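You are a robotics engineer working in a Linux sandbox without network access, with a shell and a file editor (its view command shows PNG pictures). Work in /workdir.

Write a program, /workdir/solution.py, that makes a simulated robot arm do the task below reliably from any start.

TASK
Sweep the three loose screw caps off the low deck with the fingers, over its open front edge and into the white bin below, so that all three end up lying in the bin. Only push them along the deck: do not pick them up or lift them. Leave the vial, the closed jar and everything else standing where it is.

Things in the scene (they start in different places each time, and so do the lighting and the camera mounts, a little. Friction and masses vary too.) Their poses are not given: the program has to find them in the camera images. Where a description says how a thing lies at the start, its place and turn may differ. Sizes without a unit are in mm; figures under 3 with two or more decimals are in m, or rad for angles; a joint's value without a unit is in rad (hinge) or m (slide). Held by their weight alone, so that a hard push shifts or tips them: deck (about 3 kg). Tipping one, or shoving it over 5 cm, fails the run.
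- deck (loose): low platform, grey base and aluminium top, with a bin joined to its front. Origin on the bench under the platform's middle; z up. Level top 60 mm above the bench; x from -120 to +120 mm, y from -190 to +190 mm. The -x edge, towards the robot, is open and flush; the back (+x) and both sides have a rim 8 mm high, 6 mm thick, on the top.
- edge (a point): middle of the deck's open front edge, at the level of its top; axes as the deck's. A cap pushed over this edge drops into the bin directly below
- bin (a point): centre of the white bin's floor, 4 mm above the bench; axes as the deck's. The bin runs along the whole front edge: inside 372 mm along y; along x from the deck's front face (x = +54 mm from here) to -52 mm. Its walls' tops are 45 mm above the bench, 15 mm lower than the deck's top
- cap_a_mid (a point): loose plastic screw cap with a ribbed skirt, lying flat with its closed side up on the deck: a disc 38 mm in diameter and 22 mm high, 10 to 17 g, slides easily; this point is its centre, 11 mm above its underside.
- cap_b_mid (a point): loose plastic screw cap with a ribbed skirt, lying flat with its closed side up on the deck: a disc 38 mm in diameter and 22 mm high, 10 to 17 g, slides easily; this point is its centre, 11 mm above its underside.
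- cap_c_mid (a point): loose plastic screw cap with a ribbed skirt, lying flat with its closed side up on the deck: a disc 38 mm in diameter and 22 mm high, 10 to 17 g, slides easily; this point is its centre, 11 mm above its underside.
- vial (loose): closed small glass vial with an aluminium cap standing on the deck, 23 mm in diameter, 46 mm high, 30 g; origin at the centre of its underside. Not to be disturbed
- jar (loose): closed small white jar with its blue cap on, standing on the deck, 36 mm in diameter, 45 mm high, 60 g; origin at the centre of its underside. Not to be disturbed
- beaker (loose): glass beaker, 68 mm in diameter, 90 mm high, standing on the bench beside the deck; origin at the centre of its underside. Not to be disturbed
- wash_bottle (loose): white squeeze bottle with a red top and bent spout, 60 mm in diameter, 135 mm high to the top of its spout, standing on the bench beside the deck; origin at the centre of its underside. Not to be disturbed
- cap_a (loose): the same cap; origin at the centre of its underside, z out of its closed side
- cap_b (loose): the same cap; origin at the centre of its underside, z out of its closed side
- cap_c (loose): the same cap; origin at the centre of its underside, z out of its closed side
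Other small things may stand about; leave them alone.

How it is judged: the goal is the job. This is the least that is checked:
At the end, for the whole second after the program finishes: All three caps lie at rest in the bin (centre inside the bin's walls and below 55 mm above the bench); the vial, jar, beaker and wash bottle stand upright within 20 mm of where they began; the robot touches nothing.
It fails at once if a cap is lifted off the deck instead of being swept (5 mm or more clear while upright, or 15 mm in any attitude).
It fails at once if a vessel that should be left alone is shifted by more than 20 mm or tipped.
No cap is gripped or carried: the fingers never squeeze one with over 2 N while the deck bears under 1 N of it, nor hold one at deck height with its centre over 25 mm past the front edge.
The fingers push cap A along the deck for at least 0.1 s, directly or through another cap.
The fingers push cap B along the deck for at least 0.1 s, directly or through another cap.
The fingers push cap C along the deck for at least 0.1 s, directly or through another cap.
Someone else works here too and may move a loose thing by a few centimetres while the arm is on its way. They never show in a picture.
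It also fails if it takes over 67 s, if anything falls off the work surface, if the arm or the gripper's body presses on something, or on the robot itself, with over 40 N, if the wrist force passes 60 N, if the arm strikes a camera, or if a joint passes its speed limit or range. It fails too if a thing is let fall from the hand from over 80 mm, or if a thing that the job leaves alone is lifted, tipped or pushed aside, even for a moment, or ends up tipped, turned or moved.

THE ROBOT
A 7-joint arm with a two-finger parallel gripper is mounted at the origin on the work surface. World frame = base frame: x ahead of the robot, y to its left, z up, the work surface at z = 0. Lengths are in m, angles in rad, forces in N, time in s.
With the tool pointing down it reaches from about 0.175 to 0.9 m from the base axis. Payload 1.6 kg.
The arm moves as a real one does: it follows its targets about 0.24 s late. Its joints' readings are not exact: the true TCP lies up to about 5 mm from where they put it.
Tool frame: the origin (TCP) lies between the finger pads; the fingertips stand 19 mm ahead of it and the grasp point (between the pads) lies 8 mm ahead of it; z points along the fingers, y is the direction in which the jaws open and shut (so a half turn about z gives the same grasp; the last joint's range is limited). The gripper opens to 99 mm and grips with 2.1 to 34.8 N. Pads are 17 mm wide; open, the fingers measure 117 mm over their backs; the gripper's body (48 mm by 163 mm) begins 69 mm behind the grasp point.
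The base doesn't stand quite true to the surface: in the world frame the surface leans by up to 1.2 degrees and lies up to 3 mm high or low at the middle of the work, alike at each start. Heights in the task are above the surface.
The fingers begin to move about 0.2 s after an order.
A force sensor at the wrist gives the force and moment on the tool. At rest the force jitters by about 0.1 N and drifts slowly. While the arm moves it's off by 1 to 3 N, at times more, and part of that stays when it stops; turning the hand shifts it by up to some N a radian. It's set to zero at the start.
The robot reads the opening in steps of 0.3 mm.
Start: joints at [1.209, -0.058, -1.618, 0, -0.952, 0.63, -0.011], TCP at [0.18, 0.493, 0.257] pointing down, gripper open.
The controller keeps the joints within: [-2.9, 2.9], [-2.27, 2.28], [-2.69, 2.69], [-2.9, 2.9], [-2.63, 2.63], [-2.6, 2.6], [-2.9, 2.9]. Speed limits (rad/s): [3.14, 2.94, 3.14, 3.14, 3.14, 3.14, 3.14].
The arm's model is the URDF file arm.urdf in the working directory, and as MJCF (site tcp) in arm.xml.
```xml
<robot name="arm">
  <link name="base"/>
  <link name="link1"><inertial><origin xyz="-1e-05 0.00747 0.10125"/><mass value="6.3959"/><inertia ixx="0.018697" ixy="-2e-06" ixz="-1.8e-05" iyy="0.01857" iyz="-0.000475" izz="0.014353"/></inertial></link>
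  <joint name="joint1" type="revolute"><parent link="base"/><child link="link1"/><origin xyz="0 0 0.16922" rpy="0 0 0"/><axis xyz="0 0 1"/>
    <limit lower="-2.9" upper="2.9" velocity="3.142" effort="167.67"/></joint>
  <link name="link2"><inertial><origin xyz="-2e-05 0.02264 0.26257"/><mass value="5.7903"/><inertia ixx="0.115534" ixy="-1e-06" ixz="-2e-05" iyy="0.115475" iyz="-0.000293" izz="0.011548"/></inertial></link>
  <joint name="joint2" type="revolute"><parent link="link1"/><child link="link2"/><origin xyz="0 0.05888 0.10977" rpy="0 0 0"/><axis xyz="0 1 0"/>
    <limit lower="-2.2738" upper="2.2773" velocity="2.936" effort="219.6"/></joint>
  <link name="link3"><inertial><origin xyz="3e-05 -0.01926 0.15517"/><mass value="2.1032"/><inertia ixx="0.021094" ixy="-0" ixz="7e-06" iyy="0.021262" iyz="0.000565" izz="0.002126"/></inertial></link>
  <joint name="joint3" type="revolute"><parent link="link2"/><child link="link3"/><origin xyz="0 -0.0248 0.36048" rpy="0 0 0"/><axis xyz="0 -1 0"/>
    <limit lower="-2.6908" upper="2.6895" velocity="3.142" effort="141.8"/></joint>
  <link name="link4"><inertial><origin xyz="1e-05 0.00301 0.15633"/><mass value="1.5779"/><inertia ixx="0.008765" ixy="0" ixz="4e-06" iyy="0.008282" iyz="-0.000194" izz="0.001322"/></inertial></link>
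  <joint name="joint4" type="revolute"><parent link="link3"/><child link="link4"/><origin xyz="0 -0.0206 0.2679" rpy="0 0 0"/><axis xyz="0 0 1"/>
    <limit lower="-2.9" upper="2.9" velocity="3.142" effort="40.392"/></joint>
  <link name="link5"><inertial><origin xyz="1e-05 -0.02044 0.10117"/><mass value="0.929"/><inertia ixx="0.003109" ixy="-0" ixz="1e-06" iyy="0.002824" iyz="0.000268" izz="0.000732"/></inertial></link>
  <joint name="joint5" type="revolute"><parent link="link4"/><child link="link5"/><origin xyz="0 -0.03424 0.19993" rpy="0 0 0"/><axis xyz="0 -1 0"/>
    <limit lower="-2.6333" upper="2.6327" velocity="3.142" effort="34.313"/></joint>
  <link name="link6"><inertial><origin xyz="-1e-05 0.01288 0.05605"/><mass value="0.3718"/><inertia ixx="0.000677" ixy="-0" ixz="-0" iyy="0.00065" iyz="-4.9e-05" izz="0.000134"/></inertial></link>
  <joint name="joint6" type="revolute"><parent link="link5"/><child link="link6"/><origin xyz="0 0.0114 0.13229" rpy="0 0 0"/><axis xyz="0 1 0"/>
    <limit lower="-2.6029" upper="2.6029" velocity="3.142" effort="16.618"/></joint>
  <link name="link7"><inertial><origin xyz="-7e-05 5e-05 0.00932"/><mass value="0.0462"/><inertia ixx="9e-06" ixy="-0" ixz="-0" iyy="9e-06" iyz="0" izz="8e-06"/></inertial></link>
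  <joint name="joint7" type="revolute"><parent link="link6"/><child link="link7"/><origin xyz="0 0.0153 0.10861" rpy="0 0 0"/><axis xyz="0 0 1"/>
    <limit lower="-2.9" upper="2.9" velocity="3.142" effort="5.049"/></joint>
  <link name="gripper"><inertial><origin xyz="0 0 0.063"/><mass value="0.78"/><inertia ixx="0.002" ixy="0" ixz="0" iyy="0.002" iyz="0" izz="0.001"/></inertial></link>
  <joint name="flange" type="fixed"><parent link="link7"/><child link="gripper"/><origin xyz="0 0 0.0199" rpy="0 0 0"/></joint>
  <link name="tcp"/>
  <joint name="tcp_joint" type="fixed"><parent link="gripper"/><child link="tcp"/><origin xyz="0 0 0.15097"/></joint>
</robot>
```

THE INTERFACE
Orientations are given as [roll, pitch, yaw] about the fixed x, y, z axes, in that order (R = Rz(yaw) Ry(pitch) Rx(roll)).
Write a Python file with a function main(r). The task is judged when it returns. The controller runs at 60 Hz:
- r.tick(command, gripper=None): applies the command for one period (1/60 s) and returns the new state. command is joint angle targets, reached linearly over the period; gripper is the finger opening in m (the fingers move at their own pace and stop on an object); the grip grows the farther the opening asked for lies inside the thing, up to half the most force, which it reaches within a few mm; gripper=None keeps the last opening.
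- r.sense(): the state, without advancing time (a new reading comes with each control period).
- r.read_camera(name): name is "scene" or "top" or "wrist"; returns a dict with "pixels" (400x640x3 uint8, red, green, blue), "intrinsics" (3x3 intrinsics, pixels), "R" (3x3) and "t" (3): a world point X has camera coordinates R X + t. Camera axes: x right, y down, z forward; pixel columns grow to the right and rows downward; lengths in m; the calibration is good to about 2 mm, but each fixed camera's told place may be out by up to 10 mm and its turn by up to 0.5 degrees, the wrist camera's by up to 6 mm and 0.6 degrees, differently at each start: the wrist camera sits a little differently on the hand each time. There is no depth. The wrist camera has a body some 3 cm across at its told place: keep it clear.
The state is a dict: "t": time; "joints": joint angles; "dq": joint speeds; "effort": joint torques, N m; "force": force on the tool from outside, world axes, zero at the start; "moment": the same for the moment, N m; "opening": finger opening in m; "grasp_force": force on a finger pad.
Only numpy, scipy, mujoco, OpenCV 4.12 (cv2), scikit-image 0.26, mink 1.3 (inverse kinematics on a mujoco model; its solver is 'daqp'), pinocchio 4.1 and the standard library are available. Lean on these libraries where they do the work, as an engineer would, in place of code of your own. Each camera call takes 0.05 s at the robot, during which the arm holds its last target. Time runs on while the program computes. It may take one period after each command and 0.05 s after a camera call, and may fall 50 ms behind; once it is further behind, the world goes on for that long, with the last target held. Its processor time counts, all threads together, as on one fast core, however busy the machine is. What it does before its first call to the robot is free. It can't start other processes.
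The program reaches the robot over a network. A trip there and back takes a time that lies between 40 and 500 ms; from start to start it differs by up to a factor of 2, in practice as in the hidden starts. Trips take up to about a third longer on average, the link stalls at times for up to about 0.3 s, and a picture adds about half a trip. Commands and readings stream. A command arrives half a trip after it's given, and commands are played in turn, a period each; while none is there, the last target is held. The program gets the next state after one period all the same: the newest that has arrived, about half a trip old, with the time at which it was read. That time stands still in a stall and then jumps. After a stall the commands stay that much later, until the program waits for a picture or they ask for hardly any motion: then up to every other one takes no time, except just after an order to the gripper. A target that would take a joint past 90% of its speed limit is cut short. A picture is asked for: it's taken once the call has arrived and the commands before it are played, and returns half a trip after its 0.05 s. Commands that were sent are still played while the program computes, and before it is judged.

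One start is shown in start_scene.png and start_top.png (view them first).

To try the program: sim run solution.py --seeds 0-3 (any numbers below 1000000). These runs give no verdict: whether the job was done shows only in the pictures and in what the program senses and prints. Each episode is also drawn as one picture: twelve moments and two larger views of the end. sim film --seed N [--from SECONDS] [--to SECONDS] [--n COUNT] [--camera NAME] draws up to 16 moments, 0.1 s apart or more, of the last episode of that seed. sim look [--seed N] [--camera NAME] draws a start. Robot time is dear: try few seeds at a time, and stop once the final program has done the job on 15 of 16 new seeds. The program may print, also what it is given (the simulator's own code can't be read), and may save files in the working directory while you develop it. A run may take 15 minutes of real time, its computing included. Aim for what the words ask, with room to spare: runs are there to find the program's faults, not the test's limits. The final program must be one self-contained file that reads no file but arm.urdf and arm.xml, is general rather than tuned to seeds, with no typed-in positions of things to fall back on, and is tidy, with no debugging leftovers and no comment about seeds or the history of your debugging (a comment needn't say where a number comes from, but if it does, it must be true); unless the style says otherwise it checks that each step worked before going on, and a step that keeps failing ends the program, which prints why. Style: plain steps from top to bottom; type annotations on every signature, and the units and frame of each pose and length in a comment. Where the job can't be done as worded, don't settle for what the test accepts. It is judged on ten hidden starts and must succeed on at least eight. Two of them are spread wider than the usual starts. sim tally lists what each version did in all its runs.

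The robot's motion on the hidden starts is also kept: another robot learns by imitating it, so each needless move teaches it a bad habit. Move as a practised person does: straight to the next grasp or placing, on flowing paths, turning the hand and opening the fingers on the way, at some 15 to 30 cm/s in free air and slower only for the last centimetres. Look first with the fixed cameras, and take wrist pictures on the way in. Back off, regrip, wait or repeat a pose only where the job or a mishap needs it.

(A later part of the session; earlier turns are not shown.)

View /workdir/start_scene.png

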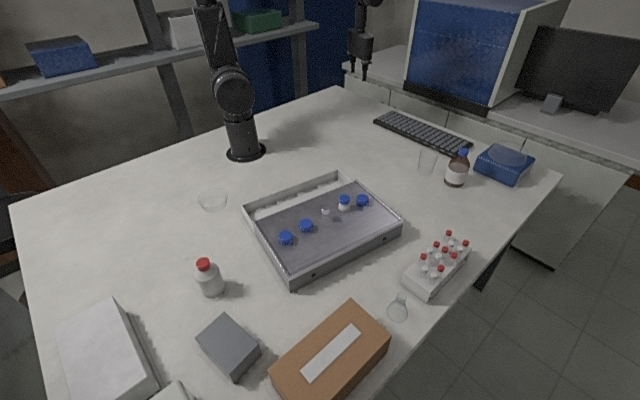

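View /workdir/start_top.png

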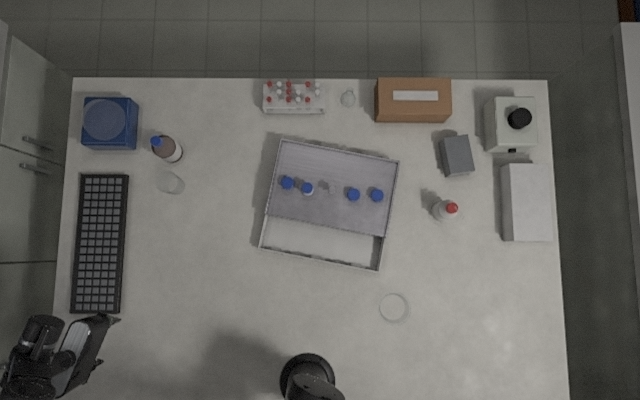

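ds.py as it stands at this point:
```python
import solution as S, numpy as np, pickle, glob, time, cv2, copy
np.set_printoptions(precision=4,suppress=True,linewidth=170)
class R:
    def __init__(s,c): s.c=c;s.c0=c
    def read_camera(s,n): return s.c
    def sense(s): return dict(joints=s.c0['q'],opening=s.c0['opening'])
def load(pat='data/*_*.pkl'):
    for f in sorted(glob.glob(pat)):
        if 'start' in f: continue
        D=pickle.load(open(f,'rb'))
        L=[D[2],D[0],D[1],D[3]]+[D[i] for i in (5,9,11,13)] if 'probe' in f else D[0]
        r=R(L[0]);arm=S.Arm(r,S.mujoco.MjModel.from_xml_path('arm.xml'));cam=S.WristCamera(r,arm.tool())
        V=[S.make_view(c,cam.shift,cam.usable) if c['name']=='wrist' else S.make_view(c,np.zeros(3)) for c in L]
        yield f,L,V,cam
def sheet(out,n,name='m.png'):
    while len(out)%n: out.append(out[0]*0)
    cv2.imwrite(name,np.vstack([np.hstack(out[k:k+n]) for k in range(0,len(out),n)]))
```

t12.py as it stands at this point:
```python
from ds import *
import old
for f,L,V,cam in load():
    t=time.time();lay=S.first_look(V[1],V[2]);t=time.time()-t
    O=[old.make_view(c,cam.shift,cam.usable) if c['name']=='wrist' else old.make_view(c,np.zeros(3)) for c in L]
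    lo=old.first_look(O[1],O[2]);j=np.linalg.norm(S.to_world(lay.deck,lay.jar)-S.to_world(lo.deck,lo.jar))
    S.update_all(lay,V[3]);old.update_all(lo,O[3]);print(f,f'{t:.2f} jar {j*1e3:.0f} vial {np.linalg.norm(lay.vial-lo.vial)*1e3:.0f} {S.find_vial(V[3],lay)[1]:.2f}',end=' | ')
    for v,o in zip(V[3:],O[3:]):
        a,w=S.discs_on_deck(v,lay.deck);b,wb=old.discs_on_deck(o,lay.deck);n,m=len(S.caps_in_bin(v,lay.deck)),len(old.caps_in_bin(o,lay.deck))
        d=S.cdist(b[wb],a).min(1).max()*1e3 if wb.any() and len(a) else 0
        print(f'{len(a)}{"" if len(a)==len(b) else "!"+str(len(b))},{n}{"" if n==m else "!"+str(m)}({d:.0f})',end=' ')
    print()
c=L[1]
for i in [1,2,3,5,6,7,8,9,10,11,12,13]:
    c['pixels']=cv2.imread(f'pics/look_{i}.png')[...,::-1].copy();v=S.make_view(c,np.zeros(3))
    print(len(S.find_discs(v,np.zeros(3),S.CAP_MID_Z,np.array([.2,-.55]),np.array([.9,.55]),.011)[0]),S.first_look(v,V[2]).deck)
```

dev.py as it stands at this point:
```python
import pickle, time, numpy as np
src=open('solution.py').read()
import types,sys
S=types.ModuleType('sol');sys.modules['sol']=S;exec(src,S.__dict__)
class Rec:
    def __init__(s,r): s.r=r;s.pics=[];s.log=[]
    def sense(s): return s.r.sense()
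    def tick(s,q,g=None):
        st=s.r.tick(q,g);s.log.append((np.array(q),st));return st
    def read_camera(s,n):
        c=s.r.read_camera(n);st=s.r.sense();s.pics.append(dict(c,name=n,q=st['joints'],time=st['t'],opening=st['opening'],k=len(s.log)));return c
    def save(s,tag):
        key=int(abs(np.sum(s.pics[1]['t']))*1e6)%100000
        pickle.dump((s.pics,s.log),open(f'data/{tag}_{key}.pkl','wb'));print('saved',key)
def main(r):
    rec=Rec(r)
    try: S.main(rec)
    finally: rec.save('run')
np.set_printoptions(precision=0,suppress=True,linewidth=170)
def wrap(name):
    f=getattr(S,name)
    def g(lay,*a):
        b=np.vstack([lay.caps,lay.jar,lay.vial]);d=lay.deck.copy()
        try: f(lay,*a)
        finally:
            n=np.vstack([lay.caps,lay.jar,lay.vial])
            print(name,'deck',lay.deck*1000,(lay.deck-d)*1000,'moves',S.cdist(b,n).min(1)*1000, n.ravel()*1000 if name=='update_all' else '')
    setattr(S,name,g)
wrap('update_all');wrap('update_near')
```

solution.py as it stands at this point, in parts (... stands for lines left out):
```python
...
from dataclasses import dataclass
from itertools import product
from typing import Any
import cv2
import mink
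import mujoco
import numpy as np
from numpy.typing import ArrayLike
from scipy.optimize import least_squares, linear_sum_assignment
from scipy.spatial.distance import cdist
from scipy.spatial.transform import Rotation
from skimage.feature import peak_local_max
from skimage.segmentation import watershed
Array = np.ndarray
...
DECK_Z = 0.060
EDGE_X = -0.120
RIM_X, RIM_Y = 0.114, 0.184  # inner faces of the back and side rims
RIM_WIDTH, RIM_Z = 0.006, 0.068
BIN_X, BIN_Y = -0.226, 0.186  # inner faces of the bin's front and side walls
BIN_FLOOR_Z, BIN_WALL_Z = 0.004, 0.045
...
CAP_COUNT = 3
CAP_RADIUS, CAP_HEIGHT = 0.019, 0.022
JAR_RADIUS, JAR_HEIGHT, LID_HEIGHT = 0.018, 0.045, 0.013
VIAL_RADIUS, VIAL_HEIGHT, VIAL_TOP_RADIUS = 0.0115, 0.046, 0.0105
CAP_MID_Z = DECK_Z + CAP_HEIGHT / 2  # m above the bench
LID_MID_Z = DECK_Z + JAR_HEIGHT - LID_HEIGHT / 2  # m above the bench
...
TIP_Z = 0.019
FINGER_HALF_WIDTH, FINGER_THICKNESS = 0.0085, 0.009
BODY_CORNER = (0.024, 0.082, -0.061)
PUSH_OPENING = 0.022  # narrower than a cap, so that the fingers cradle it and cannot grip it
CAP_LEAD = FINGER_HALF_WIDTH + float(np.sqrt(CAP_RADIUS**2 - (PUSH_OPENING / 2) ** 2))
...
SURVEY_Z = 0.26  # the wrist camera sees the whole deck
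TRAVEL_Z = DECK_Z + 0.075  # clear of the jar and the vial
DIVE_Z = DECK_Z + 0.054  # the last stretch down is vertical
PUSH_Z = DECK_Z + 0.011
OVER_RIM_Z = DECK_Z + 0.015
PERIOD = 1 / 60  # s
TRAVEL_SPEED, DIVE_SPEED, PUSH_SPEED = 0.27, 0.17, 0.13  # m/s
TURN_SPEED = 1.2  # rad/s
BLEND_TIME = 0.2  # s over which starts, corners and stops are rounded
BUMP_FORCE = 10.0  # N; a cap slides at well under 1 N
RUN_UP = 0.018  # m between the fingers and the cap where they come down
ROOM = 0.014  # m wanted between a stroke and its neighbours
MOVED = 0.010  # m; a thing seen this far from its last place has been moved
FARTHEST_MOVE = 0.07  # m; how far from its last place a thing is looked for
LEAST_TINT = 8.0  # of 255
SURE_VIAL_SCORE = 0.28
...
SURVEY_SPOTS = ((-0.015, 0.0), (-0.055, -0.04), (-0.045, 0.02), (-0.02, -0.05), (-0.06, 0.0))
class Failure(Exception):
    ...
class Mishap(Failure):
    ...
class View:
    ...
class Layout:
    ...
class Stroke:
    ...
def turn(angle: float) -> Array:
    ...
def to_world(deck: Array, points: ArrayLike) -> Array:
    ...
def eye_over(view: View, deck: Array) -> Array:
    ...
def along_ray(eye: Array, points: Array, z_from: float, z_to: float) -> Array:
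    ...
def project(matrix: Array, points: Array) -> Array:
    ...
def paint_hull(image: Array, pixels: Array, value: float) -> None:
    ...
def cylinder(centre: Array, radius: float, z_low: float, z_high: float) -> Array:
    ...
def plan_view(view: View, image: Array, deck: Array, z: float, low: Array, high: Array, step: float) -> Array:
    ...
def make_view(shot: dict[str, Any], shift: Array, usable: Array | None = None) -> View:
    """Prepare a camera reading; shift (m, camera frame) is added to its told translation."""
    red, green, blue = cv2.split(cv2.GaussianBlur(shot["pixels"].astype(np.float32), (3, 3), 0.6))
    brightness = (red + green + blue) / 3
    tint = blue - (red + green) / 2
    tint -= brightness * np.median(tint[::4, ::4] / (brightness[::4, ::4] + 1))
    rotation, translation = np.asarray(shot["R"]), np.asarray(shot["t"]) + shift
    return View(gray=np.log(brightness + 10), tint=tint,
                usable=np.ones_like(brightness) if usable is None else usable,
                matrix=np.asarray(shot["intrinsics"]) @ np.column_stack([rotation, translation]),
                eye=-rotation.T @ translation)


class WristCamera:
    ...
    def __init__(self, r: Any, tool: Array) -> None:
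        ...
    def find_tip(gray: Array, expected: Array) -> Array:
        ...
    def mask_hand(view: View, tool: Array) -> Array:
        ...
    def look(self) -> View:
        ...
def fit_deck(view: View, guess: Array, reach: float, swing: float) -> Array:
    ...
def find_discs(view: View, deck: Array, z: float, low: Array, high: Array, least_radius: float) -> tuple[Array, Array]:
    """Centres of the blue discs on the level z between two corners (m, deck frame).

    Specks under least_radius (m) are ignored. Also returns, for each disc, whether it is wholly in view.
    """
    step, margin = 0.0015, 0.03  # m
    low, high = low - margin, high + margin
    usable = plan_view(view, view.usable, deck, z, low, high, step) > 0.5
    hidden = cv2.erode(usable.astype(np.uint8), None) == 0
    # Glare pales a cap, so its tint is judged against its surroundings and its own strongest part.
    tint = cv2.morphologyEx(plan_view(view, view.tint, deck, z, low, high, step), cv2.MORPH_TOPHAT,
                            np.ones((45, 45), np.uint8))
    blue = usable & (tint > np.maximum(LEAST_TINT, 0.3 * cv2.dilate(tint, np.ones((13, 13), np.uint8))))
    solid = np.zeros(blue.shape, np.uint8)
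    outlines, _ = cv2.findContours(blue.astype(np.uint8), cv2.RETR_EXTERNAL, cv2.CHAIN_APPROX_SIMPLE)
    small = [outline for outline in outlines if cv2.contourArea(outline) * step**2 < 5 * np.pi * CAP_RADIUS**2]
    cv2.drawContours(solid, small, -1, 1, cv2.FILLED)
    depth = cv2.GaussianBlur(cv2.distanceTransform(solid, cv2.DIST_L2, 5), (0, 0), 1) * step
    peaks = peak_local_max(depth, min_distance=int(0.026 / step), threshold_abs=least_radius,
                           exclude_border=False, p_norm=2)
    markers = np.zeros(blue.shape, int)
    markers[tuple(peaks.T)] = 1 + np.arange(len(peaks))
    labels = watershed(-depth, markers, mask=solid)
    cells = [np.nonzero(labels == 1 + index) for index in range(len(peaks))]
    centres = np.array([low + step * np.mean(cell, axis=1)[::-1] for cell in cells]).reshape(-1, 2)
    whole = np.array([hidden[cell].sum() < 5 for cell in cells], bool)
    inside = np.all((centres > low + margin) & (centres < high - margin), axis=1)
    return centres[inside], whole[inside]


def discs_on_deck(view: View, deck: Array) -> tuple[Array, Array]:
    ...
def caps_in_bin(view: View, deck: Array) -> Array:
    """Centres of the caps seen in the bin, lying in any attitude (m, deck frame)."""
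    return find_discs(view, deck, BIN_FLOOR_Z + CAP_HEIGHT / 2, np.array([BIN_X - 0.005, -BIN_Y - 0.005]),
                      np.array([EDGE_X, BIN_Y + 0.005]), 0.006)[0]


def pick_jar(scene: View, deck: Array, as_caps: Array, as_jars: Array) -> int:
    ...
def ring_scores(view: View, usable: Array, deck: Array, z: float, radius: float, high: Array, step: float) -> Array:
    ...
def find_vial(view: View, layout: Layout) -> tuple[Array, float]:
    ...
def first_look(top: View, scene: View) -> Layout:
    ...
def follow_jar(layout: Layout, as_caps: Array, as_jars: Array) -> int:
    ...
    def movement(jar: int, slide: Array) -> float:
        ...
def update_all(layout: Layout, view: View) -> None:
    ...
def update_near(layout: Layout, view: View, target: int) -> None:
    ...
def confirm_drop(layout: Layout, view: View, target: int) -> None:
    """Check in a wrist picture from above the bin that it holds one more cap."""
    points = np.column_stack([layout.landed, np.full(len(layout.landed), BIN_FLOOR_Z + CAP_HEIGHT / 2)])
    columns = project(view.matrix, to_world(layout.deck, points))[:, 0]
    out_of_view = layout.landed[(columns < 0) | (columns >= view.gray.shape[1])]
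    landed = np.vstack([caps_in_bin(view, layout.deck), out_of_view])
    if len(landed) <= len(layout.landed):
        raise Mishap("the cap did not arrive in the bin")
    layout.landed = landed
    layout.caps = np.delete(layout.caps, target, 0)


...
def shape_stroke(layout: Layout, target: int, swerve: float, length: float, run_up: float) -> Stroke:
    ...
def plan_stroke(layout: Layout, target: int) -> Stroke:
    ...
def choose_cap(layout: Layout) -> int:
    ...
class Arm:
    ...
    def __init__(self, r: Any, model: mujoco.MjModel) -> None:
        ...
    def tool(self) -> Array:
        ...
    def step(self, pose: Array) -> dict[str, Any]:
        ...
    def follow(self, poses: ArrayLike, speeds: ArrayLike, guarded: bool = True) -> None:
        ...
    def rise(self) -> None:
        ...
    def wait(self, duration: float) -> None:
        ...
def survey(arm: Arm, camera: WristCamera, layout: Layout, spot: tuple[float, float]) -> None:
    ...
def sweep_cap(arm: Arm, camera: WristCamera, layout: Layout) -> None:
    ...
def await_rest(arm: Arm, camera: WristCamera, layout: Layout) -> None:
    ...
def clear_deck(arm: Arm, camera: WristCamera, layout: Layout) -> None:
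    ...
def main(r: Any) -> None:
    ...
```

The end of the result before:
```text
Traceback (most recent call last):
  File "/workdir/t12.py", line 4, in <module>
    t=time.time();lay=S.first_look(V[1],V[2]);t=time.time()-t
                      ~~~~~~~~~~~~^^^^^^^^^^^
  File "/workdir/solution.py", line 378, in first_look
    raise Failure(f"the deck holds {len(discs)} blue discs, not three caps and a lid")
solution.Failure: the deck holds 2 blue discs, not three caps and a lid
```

```bash
cd /workdir; cat > t13.py <<'E'
from ds import *
out=[]
for n,(f,L,V,cam) in enumerate(load()):
    v=V[1];lo,hi=np.array([.17,-.58]),np.array([.93,.58])
    t=cv2.morphologyEx(S.plan_view(v,v.tint,np.zeros(3),.071,lo,hi,.0015),cv2.MORPH_TOPHAT,np.ones((45,45),np.uint8))
    im=np.dstack([(t*4).clip(0,255).astype(np.uint8)]*3)
    d=S.find_discs(v,np.zeros(3),S.CAP_MID_Z,lo+.03,hi-.03,.011)[0]
    for p in d: cv2.circle(im,((p-lo)/.0015).astype(int).tolist(),18,(0,0,255))
    out.append(im)
    if n==7:break
sheet(out,4)
E
python t13.py
```

View /workdir/m.png

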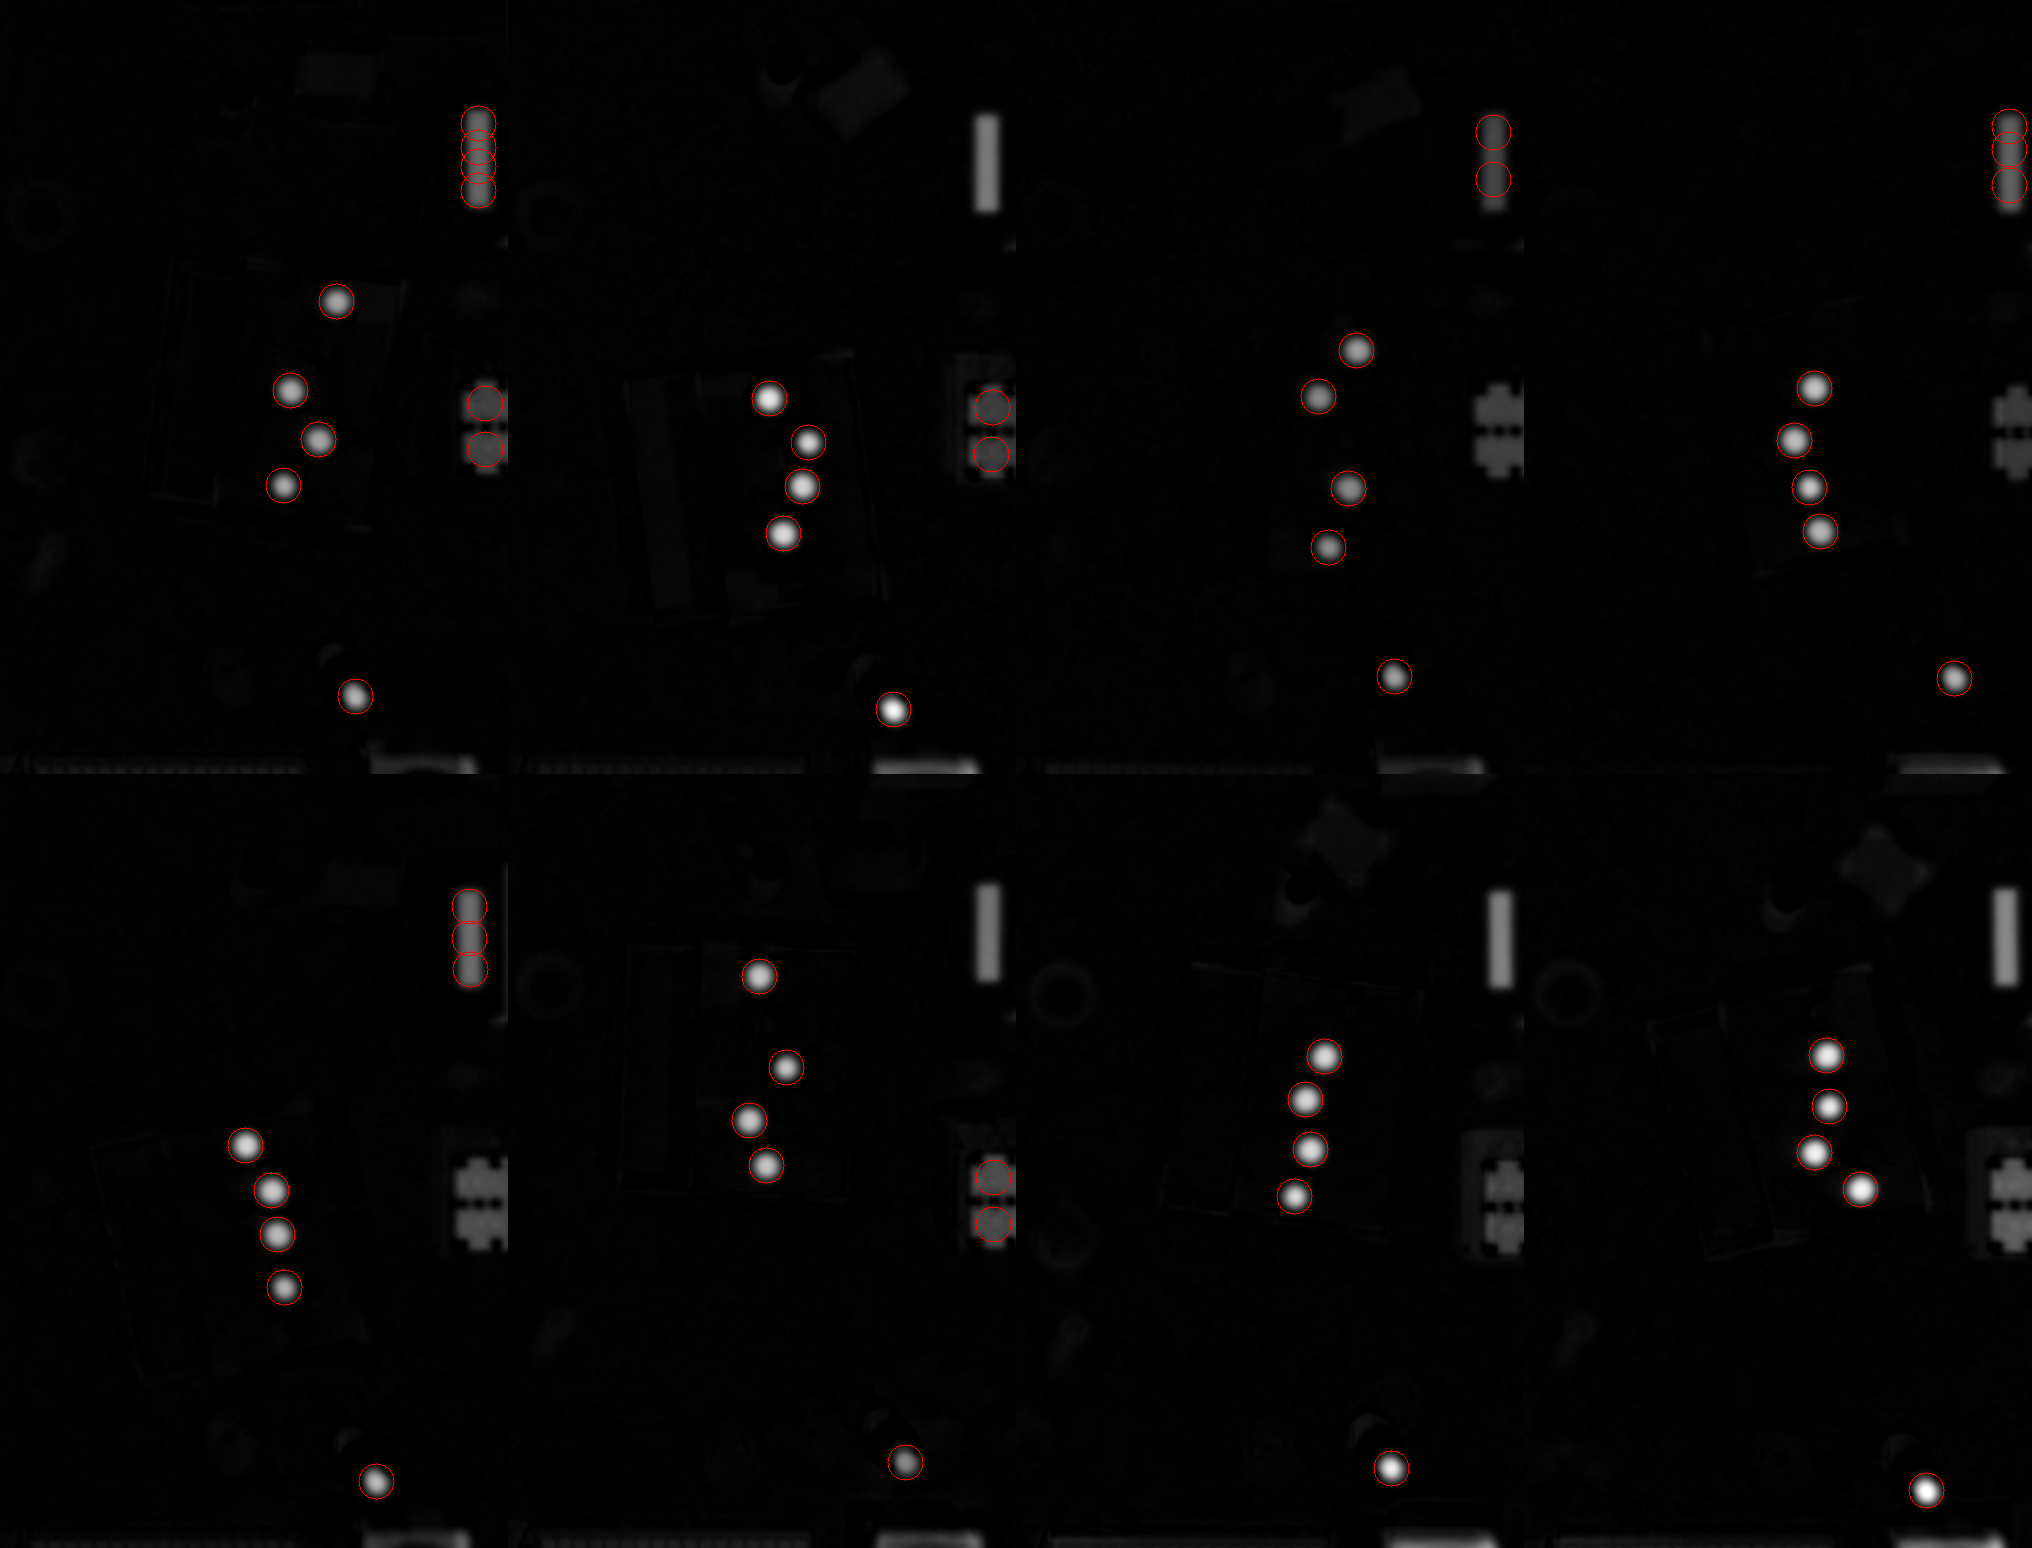

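```bash
cd /workdir; python - <<'E'
exec(open('ed.py').read())
rep("plan_view(view, view.tint, deck, z, low, high, step), cv2.MORPH_TOPHAT","plan_view(view, view.tint, deck, z, low, high, step).clip(0), cv2.MORPH_TOPHAT")
save()
E
python t12.py
```

```text
data/look_32179.pkl 0.12 jar 0 vial 2 0.31 | 4,0(1) 
data/look_34188.pkl 0.12 jar 2 vial 1 0.34 | 4,0(0) 
data/look_44872.pkl 0.11 jar 1 vial 3 0.37 | 4,0(1) 
data/look_57687.pkl 0.12 jar 1 vial 4 0.31 | 4,0(1) 
data/look_65235.pkl 0.11 jar 0 vial 3 0.32 | 4,0(1) 
data/look_67313.pkl 0.12 jar 1 vial 8 0.26 | 4,0(1) 
data/look_90510.pkl 0.12 jar 1 vial 9 0.39 | 4,0(1) 
data/probe_6217.pkl 0.12 jar 1 vial 1 0.36 | 4,0(1) 2,0(1) 0,0(0) 1,0(0) 3,0(0) 
data/probe_6520.pkl 0.12 jar 1 vial 1 0.36 | 4,0(1) 3,0(1) 1,0(0) 1,0(0) 3,0(1) 
data/run_27761.pkl 0.12 jar 1 vial 1 0.46 | 4!3,0(0) 3,0(0) 0,1(0) 3!2,1(0) 2!1,1(0) 0,2(0) 2!1,2(0) 2!1,2(0) 
data/run_32179.pkl 0.12 jar 0 vial 6 0.30 | 4,0(1) 3,0(1) 0,1(0) 3,1(0) 0,2(0) 2,0(0) 1,3(0) 1,3(0) 1,3(0) 
data/run_34188.pkl 0.12 jar 2 vial 2 0.30 | 4,0(1) 4,0(1) 0,1(0) 3,0(0) 0,2(0) 2,1(0) 0,3(0) 0,3(0) 
data/run_43283.pkl 0.12 jar 2 vial 3 0.37 | 4,0(1) 4,0(1) 4,0(2) 4,0(2) 4,0(1) 4,0(1) 0,1(0) 3,1(1) 0,1(0) 3,0(1) 3,1(1) 0,2(0) 2,1(0) 0,3(0) 0,3(0) 
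data/run_43334.pkl 0.12 jar 1 vial 1 0.30 | 4,0(1) 4,0(2) 1,1(0) 3,1(1) 0,2(0) 2,0(0) 0,3(0) 0,3(0) 
data/run_44872.pkl 0.11 jar 1 vial 2 0.43 | 4,0(1) 3,0(1) 0,1(0) 2,1(0) 0,2(0) 2,1!0(0) 1,3(0) 1,3(0) 
data/run_48286.pkl 0.12 jar 1 vial 4 0.41 | 4,0(2) 4,0(1) 0,1(0) 3,0(1) 0,2(0) 1,0(1) 0,3(0) 1,3(0) 
data/run_57687.pkl 0.11 jar 1 vial 2 0.33 | 4,0(1) 4,0(1) 0,1(0) 3,0(2) 0,2(0) 2,2(1) 0,3(0) 0,3(0) 
data/run_65235.pkl 0.11 jar 0 vial 3 0.31 | 4,0(1) 4,0(1) 0,1(0) 3,0(0) 0,2(0) 2,0(1) 0,3(0) 0,3(0) 
data/run_67313.pkl 0.11 jar 1 vial 1 0.29 | 4,0(1) 3,0(0) 0,1(0) 3,1(1) 0,1(0) 1,1(0) 0,3(0) 0,3(0) 
data/run_74712.pkl 0.11 jar 0 vial 7 0.37 | 4,0(1) 4,0(1) 0,1(0) 3,0(1) 0,2(0) 1,2(1) 0,3(0) 0,3(0) 
data/run_90510.pkl 0.11 jar 1 vial 2 0.46 | 4,0(0) 4!2,0(1) 1!0,1(0) 2!1,1(0) 0,3!2(0) 2,1(0) 1,3(1) 1,3(0) 1,3(0) 
5 [ 0.626  -0.0772 -0.25  ]
5 [0.6658 0.0046 0.225 ]
5 [ 0.6027  0.0757 -0.25  ]
5 [ 0.5904 -0.154   0.    ]
6 [ 0.5737  0.0975 -0.25  ]
5 [ 0.5905  0.1609 -0.125 ]
5 [ 0.6732  0.098  -0.1   ]
5 [ 0.616   0.1332 -0.175 ]
5 [0.6484 0.0259 0.075 ]
5 [ 0.6324 -0.0919  0.125 ]
5 [ 0.669  -0.1384 -0.25  ]
5 [ 0.626 -0.124 -0.25 ]
```

```bash
cd /workdir; cat > t14.py <<'E'
from ds import *
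import old
for f,L,V,cam in load('data/look*'):
    lay=S.first_look(V[1],V[2]);O=[old.make_view(c,cam.shift,cam.usable) if c['name']=='wrist' else old.make_view(c,np.zeros(3)) for c in L]
    lo=old.first_look(O[1],O[2]);S.update_all(lay,V[3]);old.update_all(lo,O[3]);print(S.to_world(lay.deck,lay.vial)-S.to_world(lo.deck,lo.vial),lay.deck-lo.deck)
f,L,V,cam=next(load('data/run_90510.pkl'));lay=S.first_look(V[1],V[2]);S.update_all(lay,V[3])
out=[]
for k in (4,7):
    im=L[k]['pixels'][...,::-1].copy()
    for p in S.caps_in_bin(V[k],lay.deck): cv2.circle(im,S.project(V[k].matrix,S.to_world(lay.deck,[*p,.015])).astype(int).tolist(),5,(0,0,255))
    out+=[im,np.dstack([(V[k].tint*5+60).clip(0,255).astype(np.uint8)]*3)]
sheet(out,2)
E
python t14.py
```

View /workdir/m.png

```text
[0.0004 0.0011] [-0.0003 -0.0011  0.    ]
[-0.0005  0.0003] [-0.0004  0.0013 -0.    ]
[-0.0007  0.0002] [0.0023 0.0001 0.    ]
[-0.0011  0.0022] [ 0.0001 -0.0021  0.    ]
[ 0.0003 -0.0002] [-0.      0.0029  0.    ]
[-0.0008 -0.0009] [ 0.0006  0.0069 -0.025 ]
[-0.001  -0.0008] [-0.01   -0.0012 -0.    ]
```

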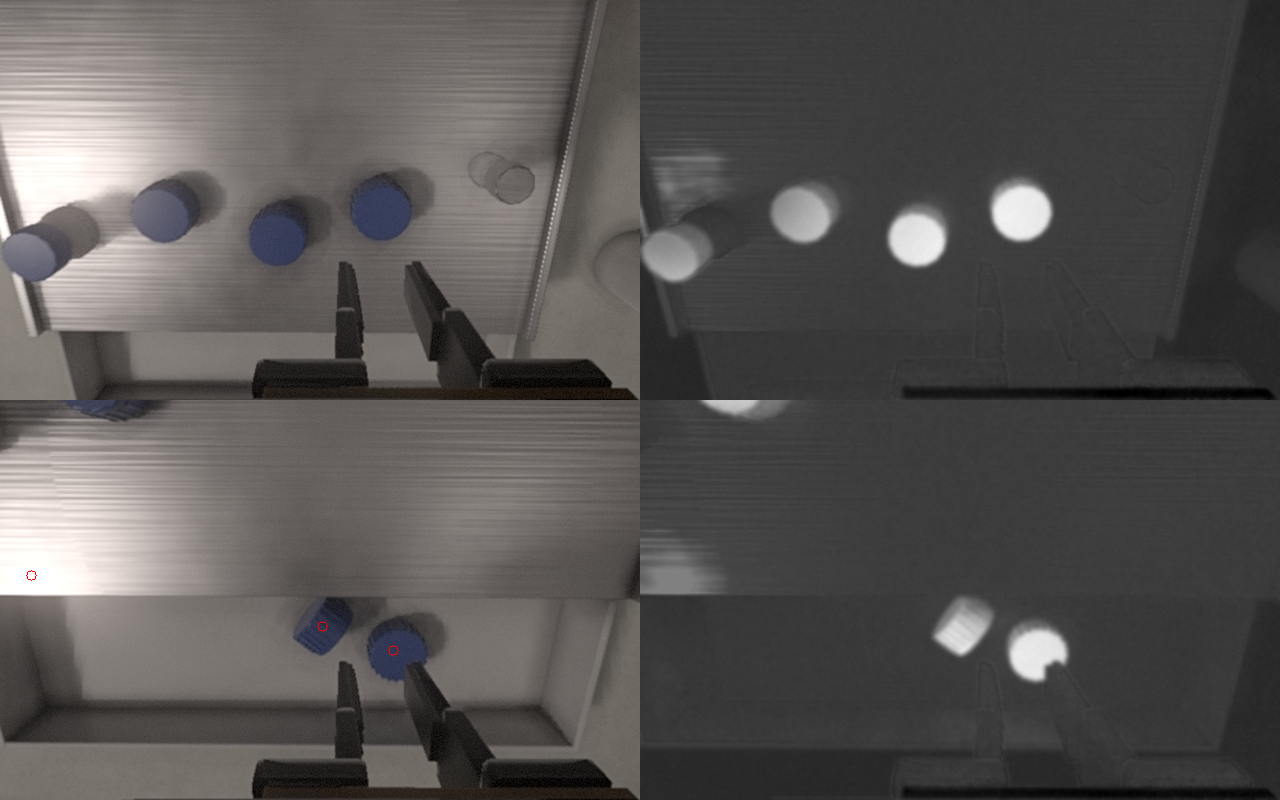

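```bash
cd /workdir; python - <<'E'
exec(open('ed.py').read())
rep('''(brightness[::4, ::4] + 1))
''','''(brightness[::4, ::4] + 1))
    tint[cv2.dilate(np.maximum(red, blue), np.ones((5, 5), np.uint8)) > 245] = 0  # blown out: no colour left
''')
rep("np.array([EDGE_X, BIN_Y + 0.005])","np.array([EDGE_X - 0.01, BIN_Y + 0.005])")
save()
E
python t12.py | cut -c1-170; cat > t15.py <<'E'
from ds import *
import io,contextlib
S2=S
for f,L,V,cam in load():
    sc=[];mt=cv2.matchTemplate
    def spy(*a):
        r=mt(*a);sc.append(r.max());return r
    cv2.matchTemplate=spy;S.first_look(V[1],V[2]);cv2.matchTemplate=mt;print(np.sort(sc)[-2:].round(2),end=' ')
E
python t15.py; sim run dev.py --seeds 104
```

```text
data/look_32179.pkl 0.11 jar 0 vial 2 0.31 | 4,0(1) 
data/look_34188.pkl 0.11 jar 2 vial 1 0.34 | 4,0(0) 
data/look_44872.pkl 0.11 jar 1 vial 3 0.37 | 4,0(1) 
data/look_57687.pkl 0.10 jar 1 vial 4 0.31 | 4,0(1) 
data/look_65235.pkl 0.10 jar 0 vial 3 0.32 | 4,0(1) 
data/look_67313.pkl 0.11 jar 1 vial 8 0.26 | 4,0(1) 
data/look_90510.pkl 0.10 jar 1 vial 9 0.39 | 4,0(1) 
data/probe_6217.pkl 0.11 jar 1 vial 1 0.36 | 4,0(1) 2,0(1) 0,0(0) 2!1,0(0) 3,0(0) 
data/probe_6520.pkl 0.11 jar 1 vial 1 0.36 | 4,0(1) 3,0(1) 1,0(0) 1,0(0) 3,0(1) 
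data/run_27761.pkl 0.10 jar 1 vial 1 0.46 | 4!3,0(0) 3,0(0) 0,1(0) 3!2,1(0) 2!1,1(0) 0,2(0) 2!1,2(0) 2!1,2(0) 
data/run_32179.pkl 0.10 jar 0 vial 6 0.30 | 4,0(1) 3,0(1) 0,1(0) 3,1(0) 0,2(0) 2,0(0) 1,3(0) 1,3(0) 1,3(0) 
data/run_34188.pkl 0.11 jar 2 vial 2 0.30 | 4,0(1) 4,0(1) 0,1(0) 3,0(0) 0,2(0) 2,1(0) 0,3(0) 0,3(0) 
data/run_43283.pkl 0.10 jar 2 vial 3 0.37 | 4,0(1) 4,0(1) 4,0(2) 4,0(2) 4,0(1) 4,0(1) 0,1(0) 3,1(1) 0,1(0) 3,0(1) 3,1(1) 0,2(0) 2,1(0) 0,3(0) 0,3(0) 
data/run_43334.pkl 0.11 jar 1 vial 1 0.30 | 4,0(1) 4,0(2) 1,1(0) 3,1(1) 0,2(0) 2,0(0) 0,3(0) 0,3(0) 
data/run_44872.pkl 0.10 jar 1 vial 2 0.43 | 4,0(1) 3,0(1) 0,1(0) 2,1(0) 0,2(0) 2,1!0(0) 1,3(0) 1,3(0) 
data/run_48286.pkl 0.11 jar 1 vial 4 0.41 | 4,0(2) 4,0(1) 0,1(0) 3,0(1) 0,2(0) 1,0(1) 0,3(0) 1,3(0) 
data/run_57687.pkl 0.11 jar 1 vial 2 0.33 | 4,0(1) 4,0(1) 0,1(0) 3,0(2) 0,2(0) 2,2(1) 0,3(0) 0,3(0) 
data/run_65235.pkl 0.11 jar 0 vial 3 0.31 | 4,0(1) 4,0(1) 0,1(0) 3,0(0) 0,2(0) 2,0(1) 0,3(0) 0,3(0) 
data/run_67313.pkl 0.11 jar 1 vial 1 0.29 | 4,0(1) 3,0(0) 0,1(0) 3,1(1) 0,1(0) 1,1(0) 0,3(0) 0,3(0) 
data/run_74712.pkl 0.11 jar 0 vial 7 0.37 | 4,0(1) 4,0(1) 0,1(0) 3,0(1) 0,2(0) 1,2(1) 0,3(0) 0,3(0) 
data/run_90510.pkl 0.11 jar 1 vial 2 0.46 | 4,0(0) 4!2,0(1) 1!0,1(0) 2!1,1(0) 0,2(0) 2,1(0) 1,3(1) 1,3(0) 1,3(0) 
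5 [ 0.626  -0.0772 -0.25  ]
5 [0.6658 0.0046 0.225 ]
5 [ 0.6027  0.0757 -0.25  ]
5 [ 0.5904 -0.154   0.    ]
6 [ 0.5737  0.0975 -0.25  ]
5 [ 0.5905  0.1609 -0.125 ]
5 [ 0.6732  0.098  -0.1   ]
5 [ 0.616   0.1332 -0.175 ]
5 [0.6484 0.0259 0.075 ]
5 [ 0.6324 -0.0919  0.125 ]
5 [ 0.669  -0.1384 -0.25  ]
5 [ 0.626 -0.124 -0.25 ]
[0.69 0.92] [0.68 0.97] [0.72 0.95] [0.69 0.96] [0.68 0.96] [0.66 0.95] [0.67 0.89] [0.56 0.72] [0.73 0.93] [0.69 0.97] [0.69 0.92] [0.68 0.97] [0.53 0.64] [0.56 0.72] [0.72 0.95] [0.68 0.91] [0.69 0.96] [0.68 0.96] [0.66 0.95] [0.72 0.93] [0.67 0.89] seed 104: ran (18.12 s, 0.17 s of it while the program computed)
  peaks (forces smoothed over 0.04 s; joint_speed as a share of its limit): {'wrist_N': 0.92, 'joint_speed': 0.22}
  printed:
    update_all deck [ 615.   11. -175.] [ 15. -18.  -0.] moves [13. 12.  9. 11. nan] [  14.  144.  -12. -141.    1.   67.    6.    2.  -13.  -73.]
    update_near deck [ 615.   11. -175.] [0. 0. 0.] moves [0. 5. 3. 3. 2.] 
    update_near deck [ 615.   11. -175.] [0. 0. 0.] moves [2. 1. 2. 1.] 
    update_near deck [ 615.   11. -175.] [0. 0. 0.] moves [2. 0. 0.] 
    Mishap: the cap did not arrive in the bin.
    update_all deck [ 614.    8. -200.] [ -1.  -3. -25.] moves [138.   3.   2.] [  5.   6. -13. -70.]
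    Done: all three caps lie at rest in the bin.
    saved 27761
seed 104 drawn, picture: /workdir/pics/film_33_104.png
1 run
```

```bash
cd /workdir; python - <<'E'
exec(open('ed.py').read())
rep('''    tint -= brightness * np.median(tint[::4, ::4] / (brightness[::4, ::4] + 1))
    tint[cv2.dilate(np.maximum(red, blue), np.ones((5, 5), np.uint8)) > 245] = 0  # blown out: no colour left
''','''    cast = np.median(tint[::4, ::4] / (brightness[::4, ::4] + 1))
    blown_out = cv2.dilate(np.maximum(red, blue), np.ones((5, 5), np.uint8)) > 245  # white in any light
    tint -= cast * brightness * ~blown_out
''')
save()
E
python t15.py; echo; python t12.py | grep '!'; cat > t14.py <<'E'
from ds import *
f,L,V,cam=next(load('data/run_27761.pkl'));lay=S.first_look(V[1],V[2]);S.update_all(lay,V[3])
out=[]
for k in (5,7,9):
    im=L[k]['pixels'][...,::-1].copy();print(S.caps_in_bin(V[k],lay.deck))
    for p in S.caps_in_bin(V[k],lay.deck): cv2.circle(im,S.project(V[k].matrix,S.to_world(lay.deck,[*p,.015])).astype(int).tolist(),5,(0,0,255))
    out+=[im,np.dstack([(V[k].tint*5+60).clip(0,255).astype(np.uint8)]*3)]
sheet(out,2)
E
python t14.py
```

View /workdir/m.png

```text
[0.69 0.92] [0.68 0.97] [0.72 0.95] [0.69 0.96] [0.68 0.96] [0.66 0.95] [0.7  0.93] [0.62 0.84] [0.72 0.95] [0.69 0.97] [0.69 0.92] [0.68 0.97] [0.6  0.74] [0.62 0.84] [0.72 0.95] [0.68 0.93] [0.69 0.96] [0.68 0.96] [0.66 0.95] [0.72 0.95] [0.7  0.93] 
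data/probe_6217.pkl 0.10 jar 1 vial 1 0.36 | 4,0(1) 2,0(1) 0,0(0) 2!1,0(0) 3,0(0) 
data/run_27761.pkl 0.10 jar 1 vial 1 0.49 | 4!3,0(1) 3,0(0) 0,1(0) 3,1(0) 0,2!1(0) 2!1,0(0) 0,3(0) 1,3(0) 1,3(0) 1,3(0) 
data/run_44872.pkl 0.10 jar 1 vial 2 0.43 | 4,0(1) 3,0(1) 0,1(0) 2,1(0) 0,2(0) 2,1!0(0) 1,3(0) 1,3(0) 
data/run_90510.pkl 0.10 jar 1 vial 2 0.46 | 4,0(0) 4!2,0(1) 1!0,1(0) 2!1,1(0) 0,2(0) 2,1(0) 1,3(1) 1,3(0) 1,3(0) 
[[-0.1709 -0.1377]]
[[-0.1674  0.0685]
 [-0.1665 -0.1192]]
[[-0.1691 -0.1396]
 [-0.1685  0.1443]
 [-0.1678  0.0683]]
```

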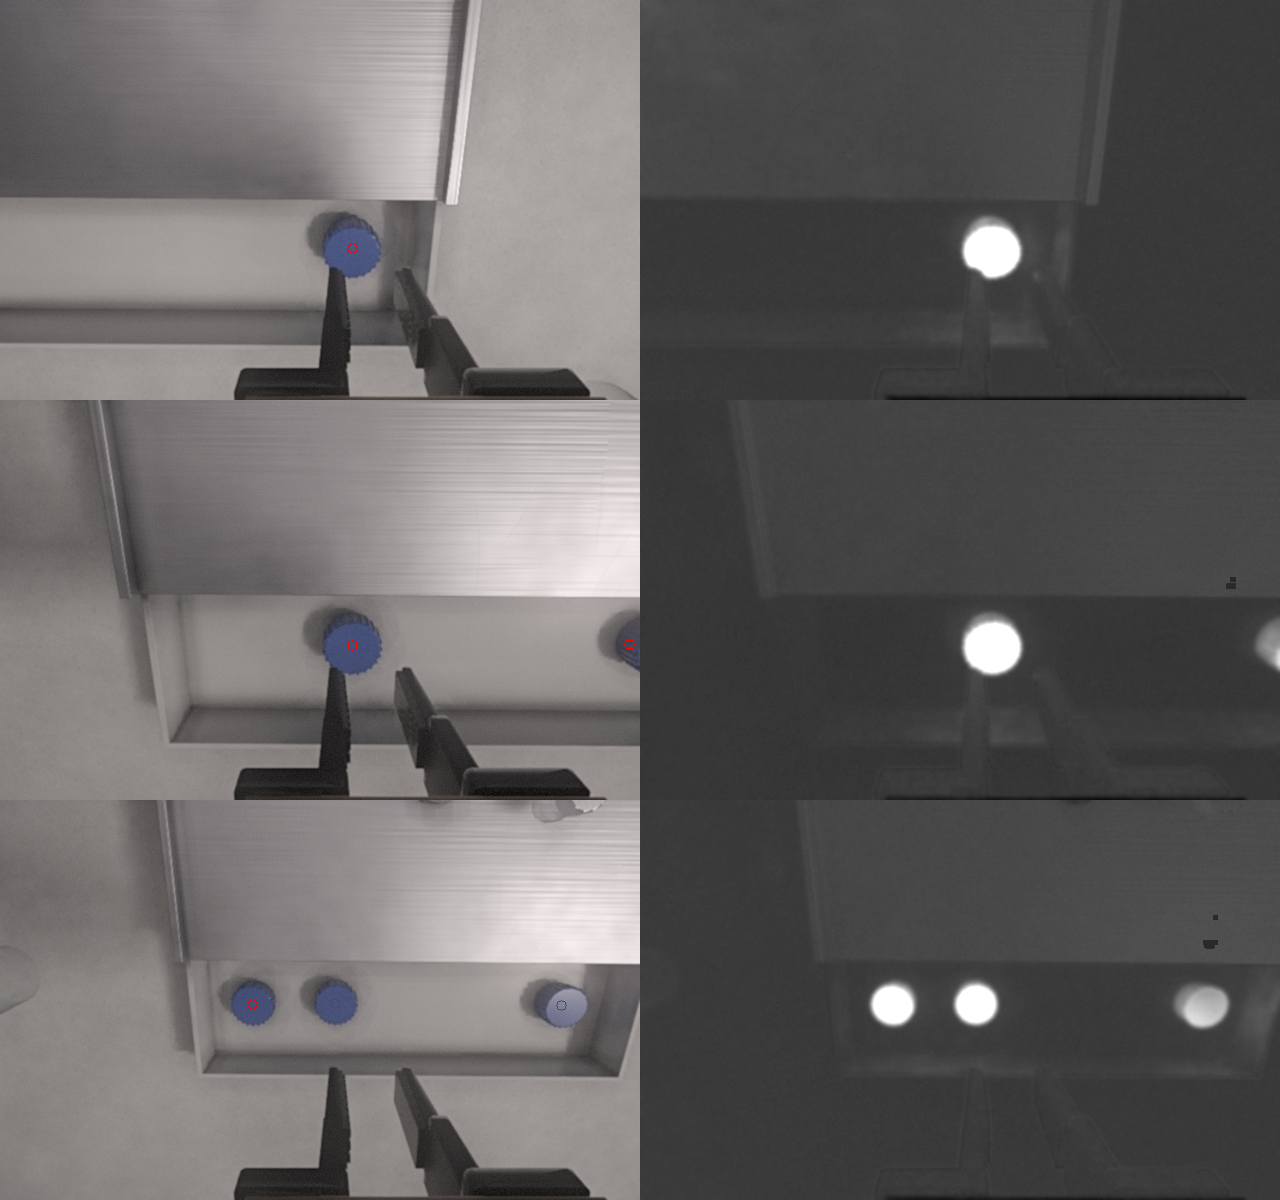

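```bash
cd /workdir; python - <<'E'
exec(open('ed.py').read())
rep('''    out_of_view = layout.landed[(columns < 0) | (columns >= view.gray.shape[1])]
    landed = np.vstack([caps_in_bin(view, layout.deck), out_of_view])
    if len(landed) <= len(layout.landed):''','''    seen = caps_in_bin(view, layout.deck)
    unseen = cdist(layout.landed, seen).min(axis=1, initial=np.inf) > 2 * CAP_RADIUS
    out_of_view = unseen & ((columns < 20) | (columns > view.gray.shape[1] - 20))
    landed = np.vstack([seen, layout.landed[out_of_view]])
    if len(landed) <= min(len(layout.landed), CAP_COUNT - len(layout.caps)):''')
rep('''    inside = np.all((centres > low + margin) & (centres < high - margin), axis=1)
    return centres[inside], whole[inside]''','''    vivid = np.array([tint[cell].max() > 1.7 * LEAST_TINT for cell in cells], bool)  # unlike a reflection
    keep = vivid & np.all((centres > low + margin) & (centres < high - margin), axis=1)
    return centres[keep], whole[keep]''')
save()
E
cat > t15.py <<'E'
from ds import *
D=list(load())
for name in ('cur','raw','clip20','raw clip','clip8-25'):
  print(name,end=' ')
  for f,L,V,cam in D:
    v=copy.copy(V[2]);a=cv2.GaussianBlur(L[2]['pixels'].astype(np.float32),(3,3),.6);raw=a[...,2]-(a[...,0]+a[...,1])/2
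    v.tint={'cur':v.tint,'raw':raw,'clip20':v.tint.clip(0,20),'raw clip':raw.clip(0),'clip8-25':v.tint.clip(8,25)}[name]
    sc=[];mt=cv2.matchTemplate
    def spy(*a):
        r=mt(*a);sc.append(r.max());return r
    cv2.matchTemplate=spy;S.first_look(V[1],v);cv2.matchTemplate=mt;s=np.sort(sc);print(f'{np.argmax(sc)}:{s[-1]-s[-2]:.2f}',end=' ')
  print()
E
python t15.py;python t12.py | grep '!'
```

```text
cur 3:0.23 3:0.29 3:0.24 3:0.27 3:0.28 3:0.29 3:0.23 3:0.22 3:0.23 3:0.28 3:0.23 3:0.29 3:0.13 3:0.22 3:0.24 3:0.24 3:0.27 3:0.28 3:0.29 3:0.23 3:0.23 
raw 3:0.22 3:0.29 3:0.23 3:0.27 3:0.29 3:0.29 3:0.21 3:0.23 3:0.23 3:0.28 3:0.22 3:0.29 3:0.15 3:0.23 3:0.23 3:0.25 3:0.27 3:0.29 3:0.29 3:0.22 3:0.21 
clip20 3:0.18 3:0.24 3:0.20 3:0.26 3:0.30 3:0.25 3:0.19 3:0.20 3:0.24 3:0.24 3:0.18 3:0.24 3:0.12 3:0.20 3:0.20 3:0.22 3:0.26 3:0.30 3:0.25 3:0.24 3:0.19 
raw clip 3:0.24 3:0.30 3:0.23 3:0.27 3:0.29 3:0.29 3:0.22 3:0.23 3:0.23 3:0.28 3:0.24 3:0.30 3:0.15 3:0.23 3:0.23 3:0.25 3:0.27 3:0.29 3:0.29 3:0.23 3:0.22 
clip8-25 3:0.25 3:0.29 3:0.25 3:0.27 3:0.30 3:0.29 3:0.26 3:0.24 3:0.23 3:0.27 3:0.25 3:0.29 3:0.17 3:0.24 3:0.25 3:0.25 3:0.27 3:0.30 3:0.29 3:0.23 3:0.26 
data/run_27761.pkl 0.11 jar 1 vial 1 0.49 | 4!3,0(1) 3,0(0) 0,1(0) 3,1(0) 0,2!1(0) 2!1,0(0) 0,3(0) 1,3(0) 1,3(0) 1,3(0) 
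data/run_44872.pkl 0.11 jar 1 vial 2 0.43 | 4,0(1) 3,0(1) 0,1(0) 2,1(0) 0,2(0) 2,1!0(0) 1,3(0) 1,3(0) 
data/run_90510.pkl 0.11 jar 1 vial 2 0.46 | 4,0(0) 4!2,0(1) 1!0,1(0) 2!1,1(0) 0,2(0) 2,1(0) 1,3(1) 1,3(0) 1,3(0)
```

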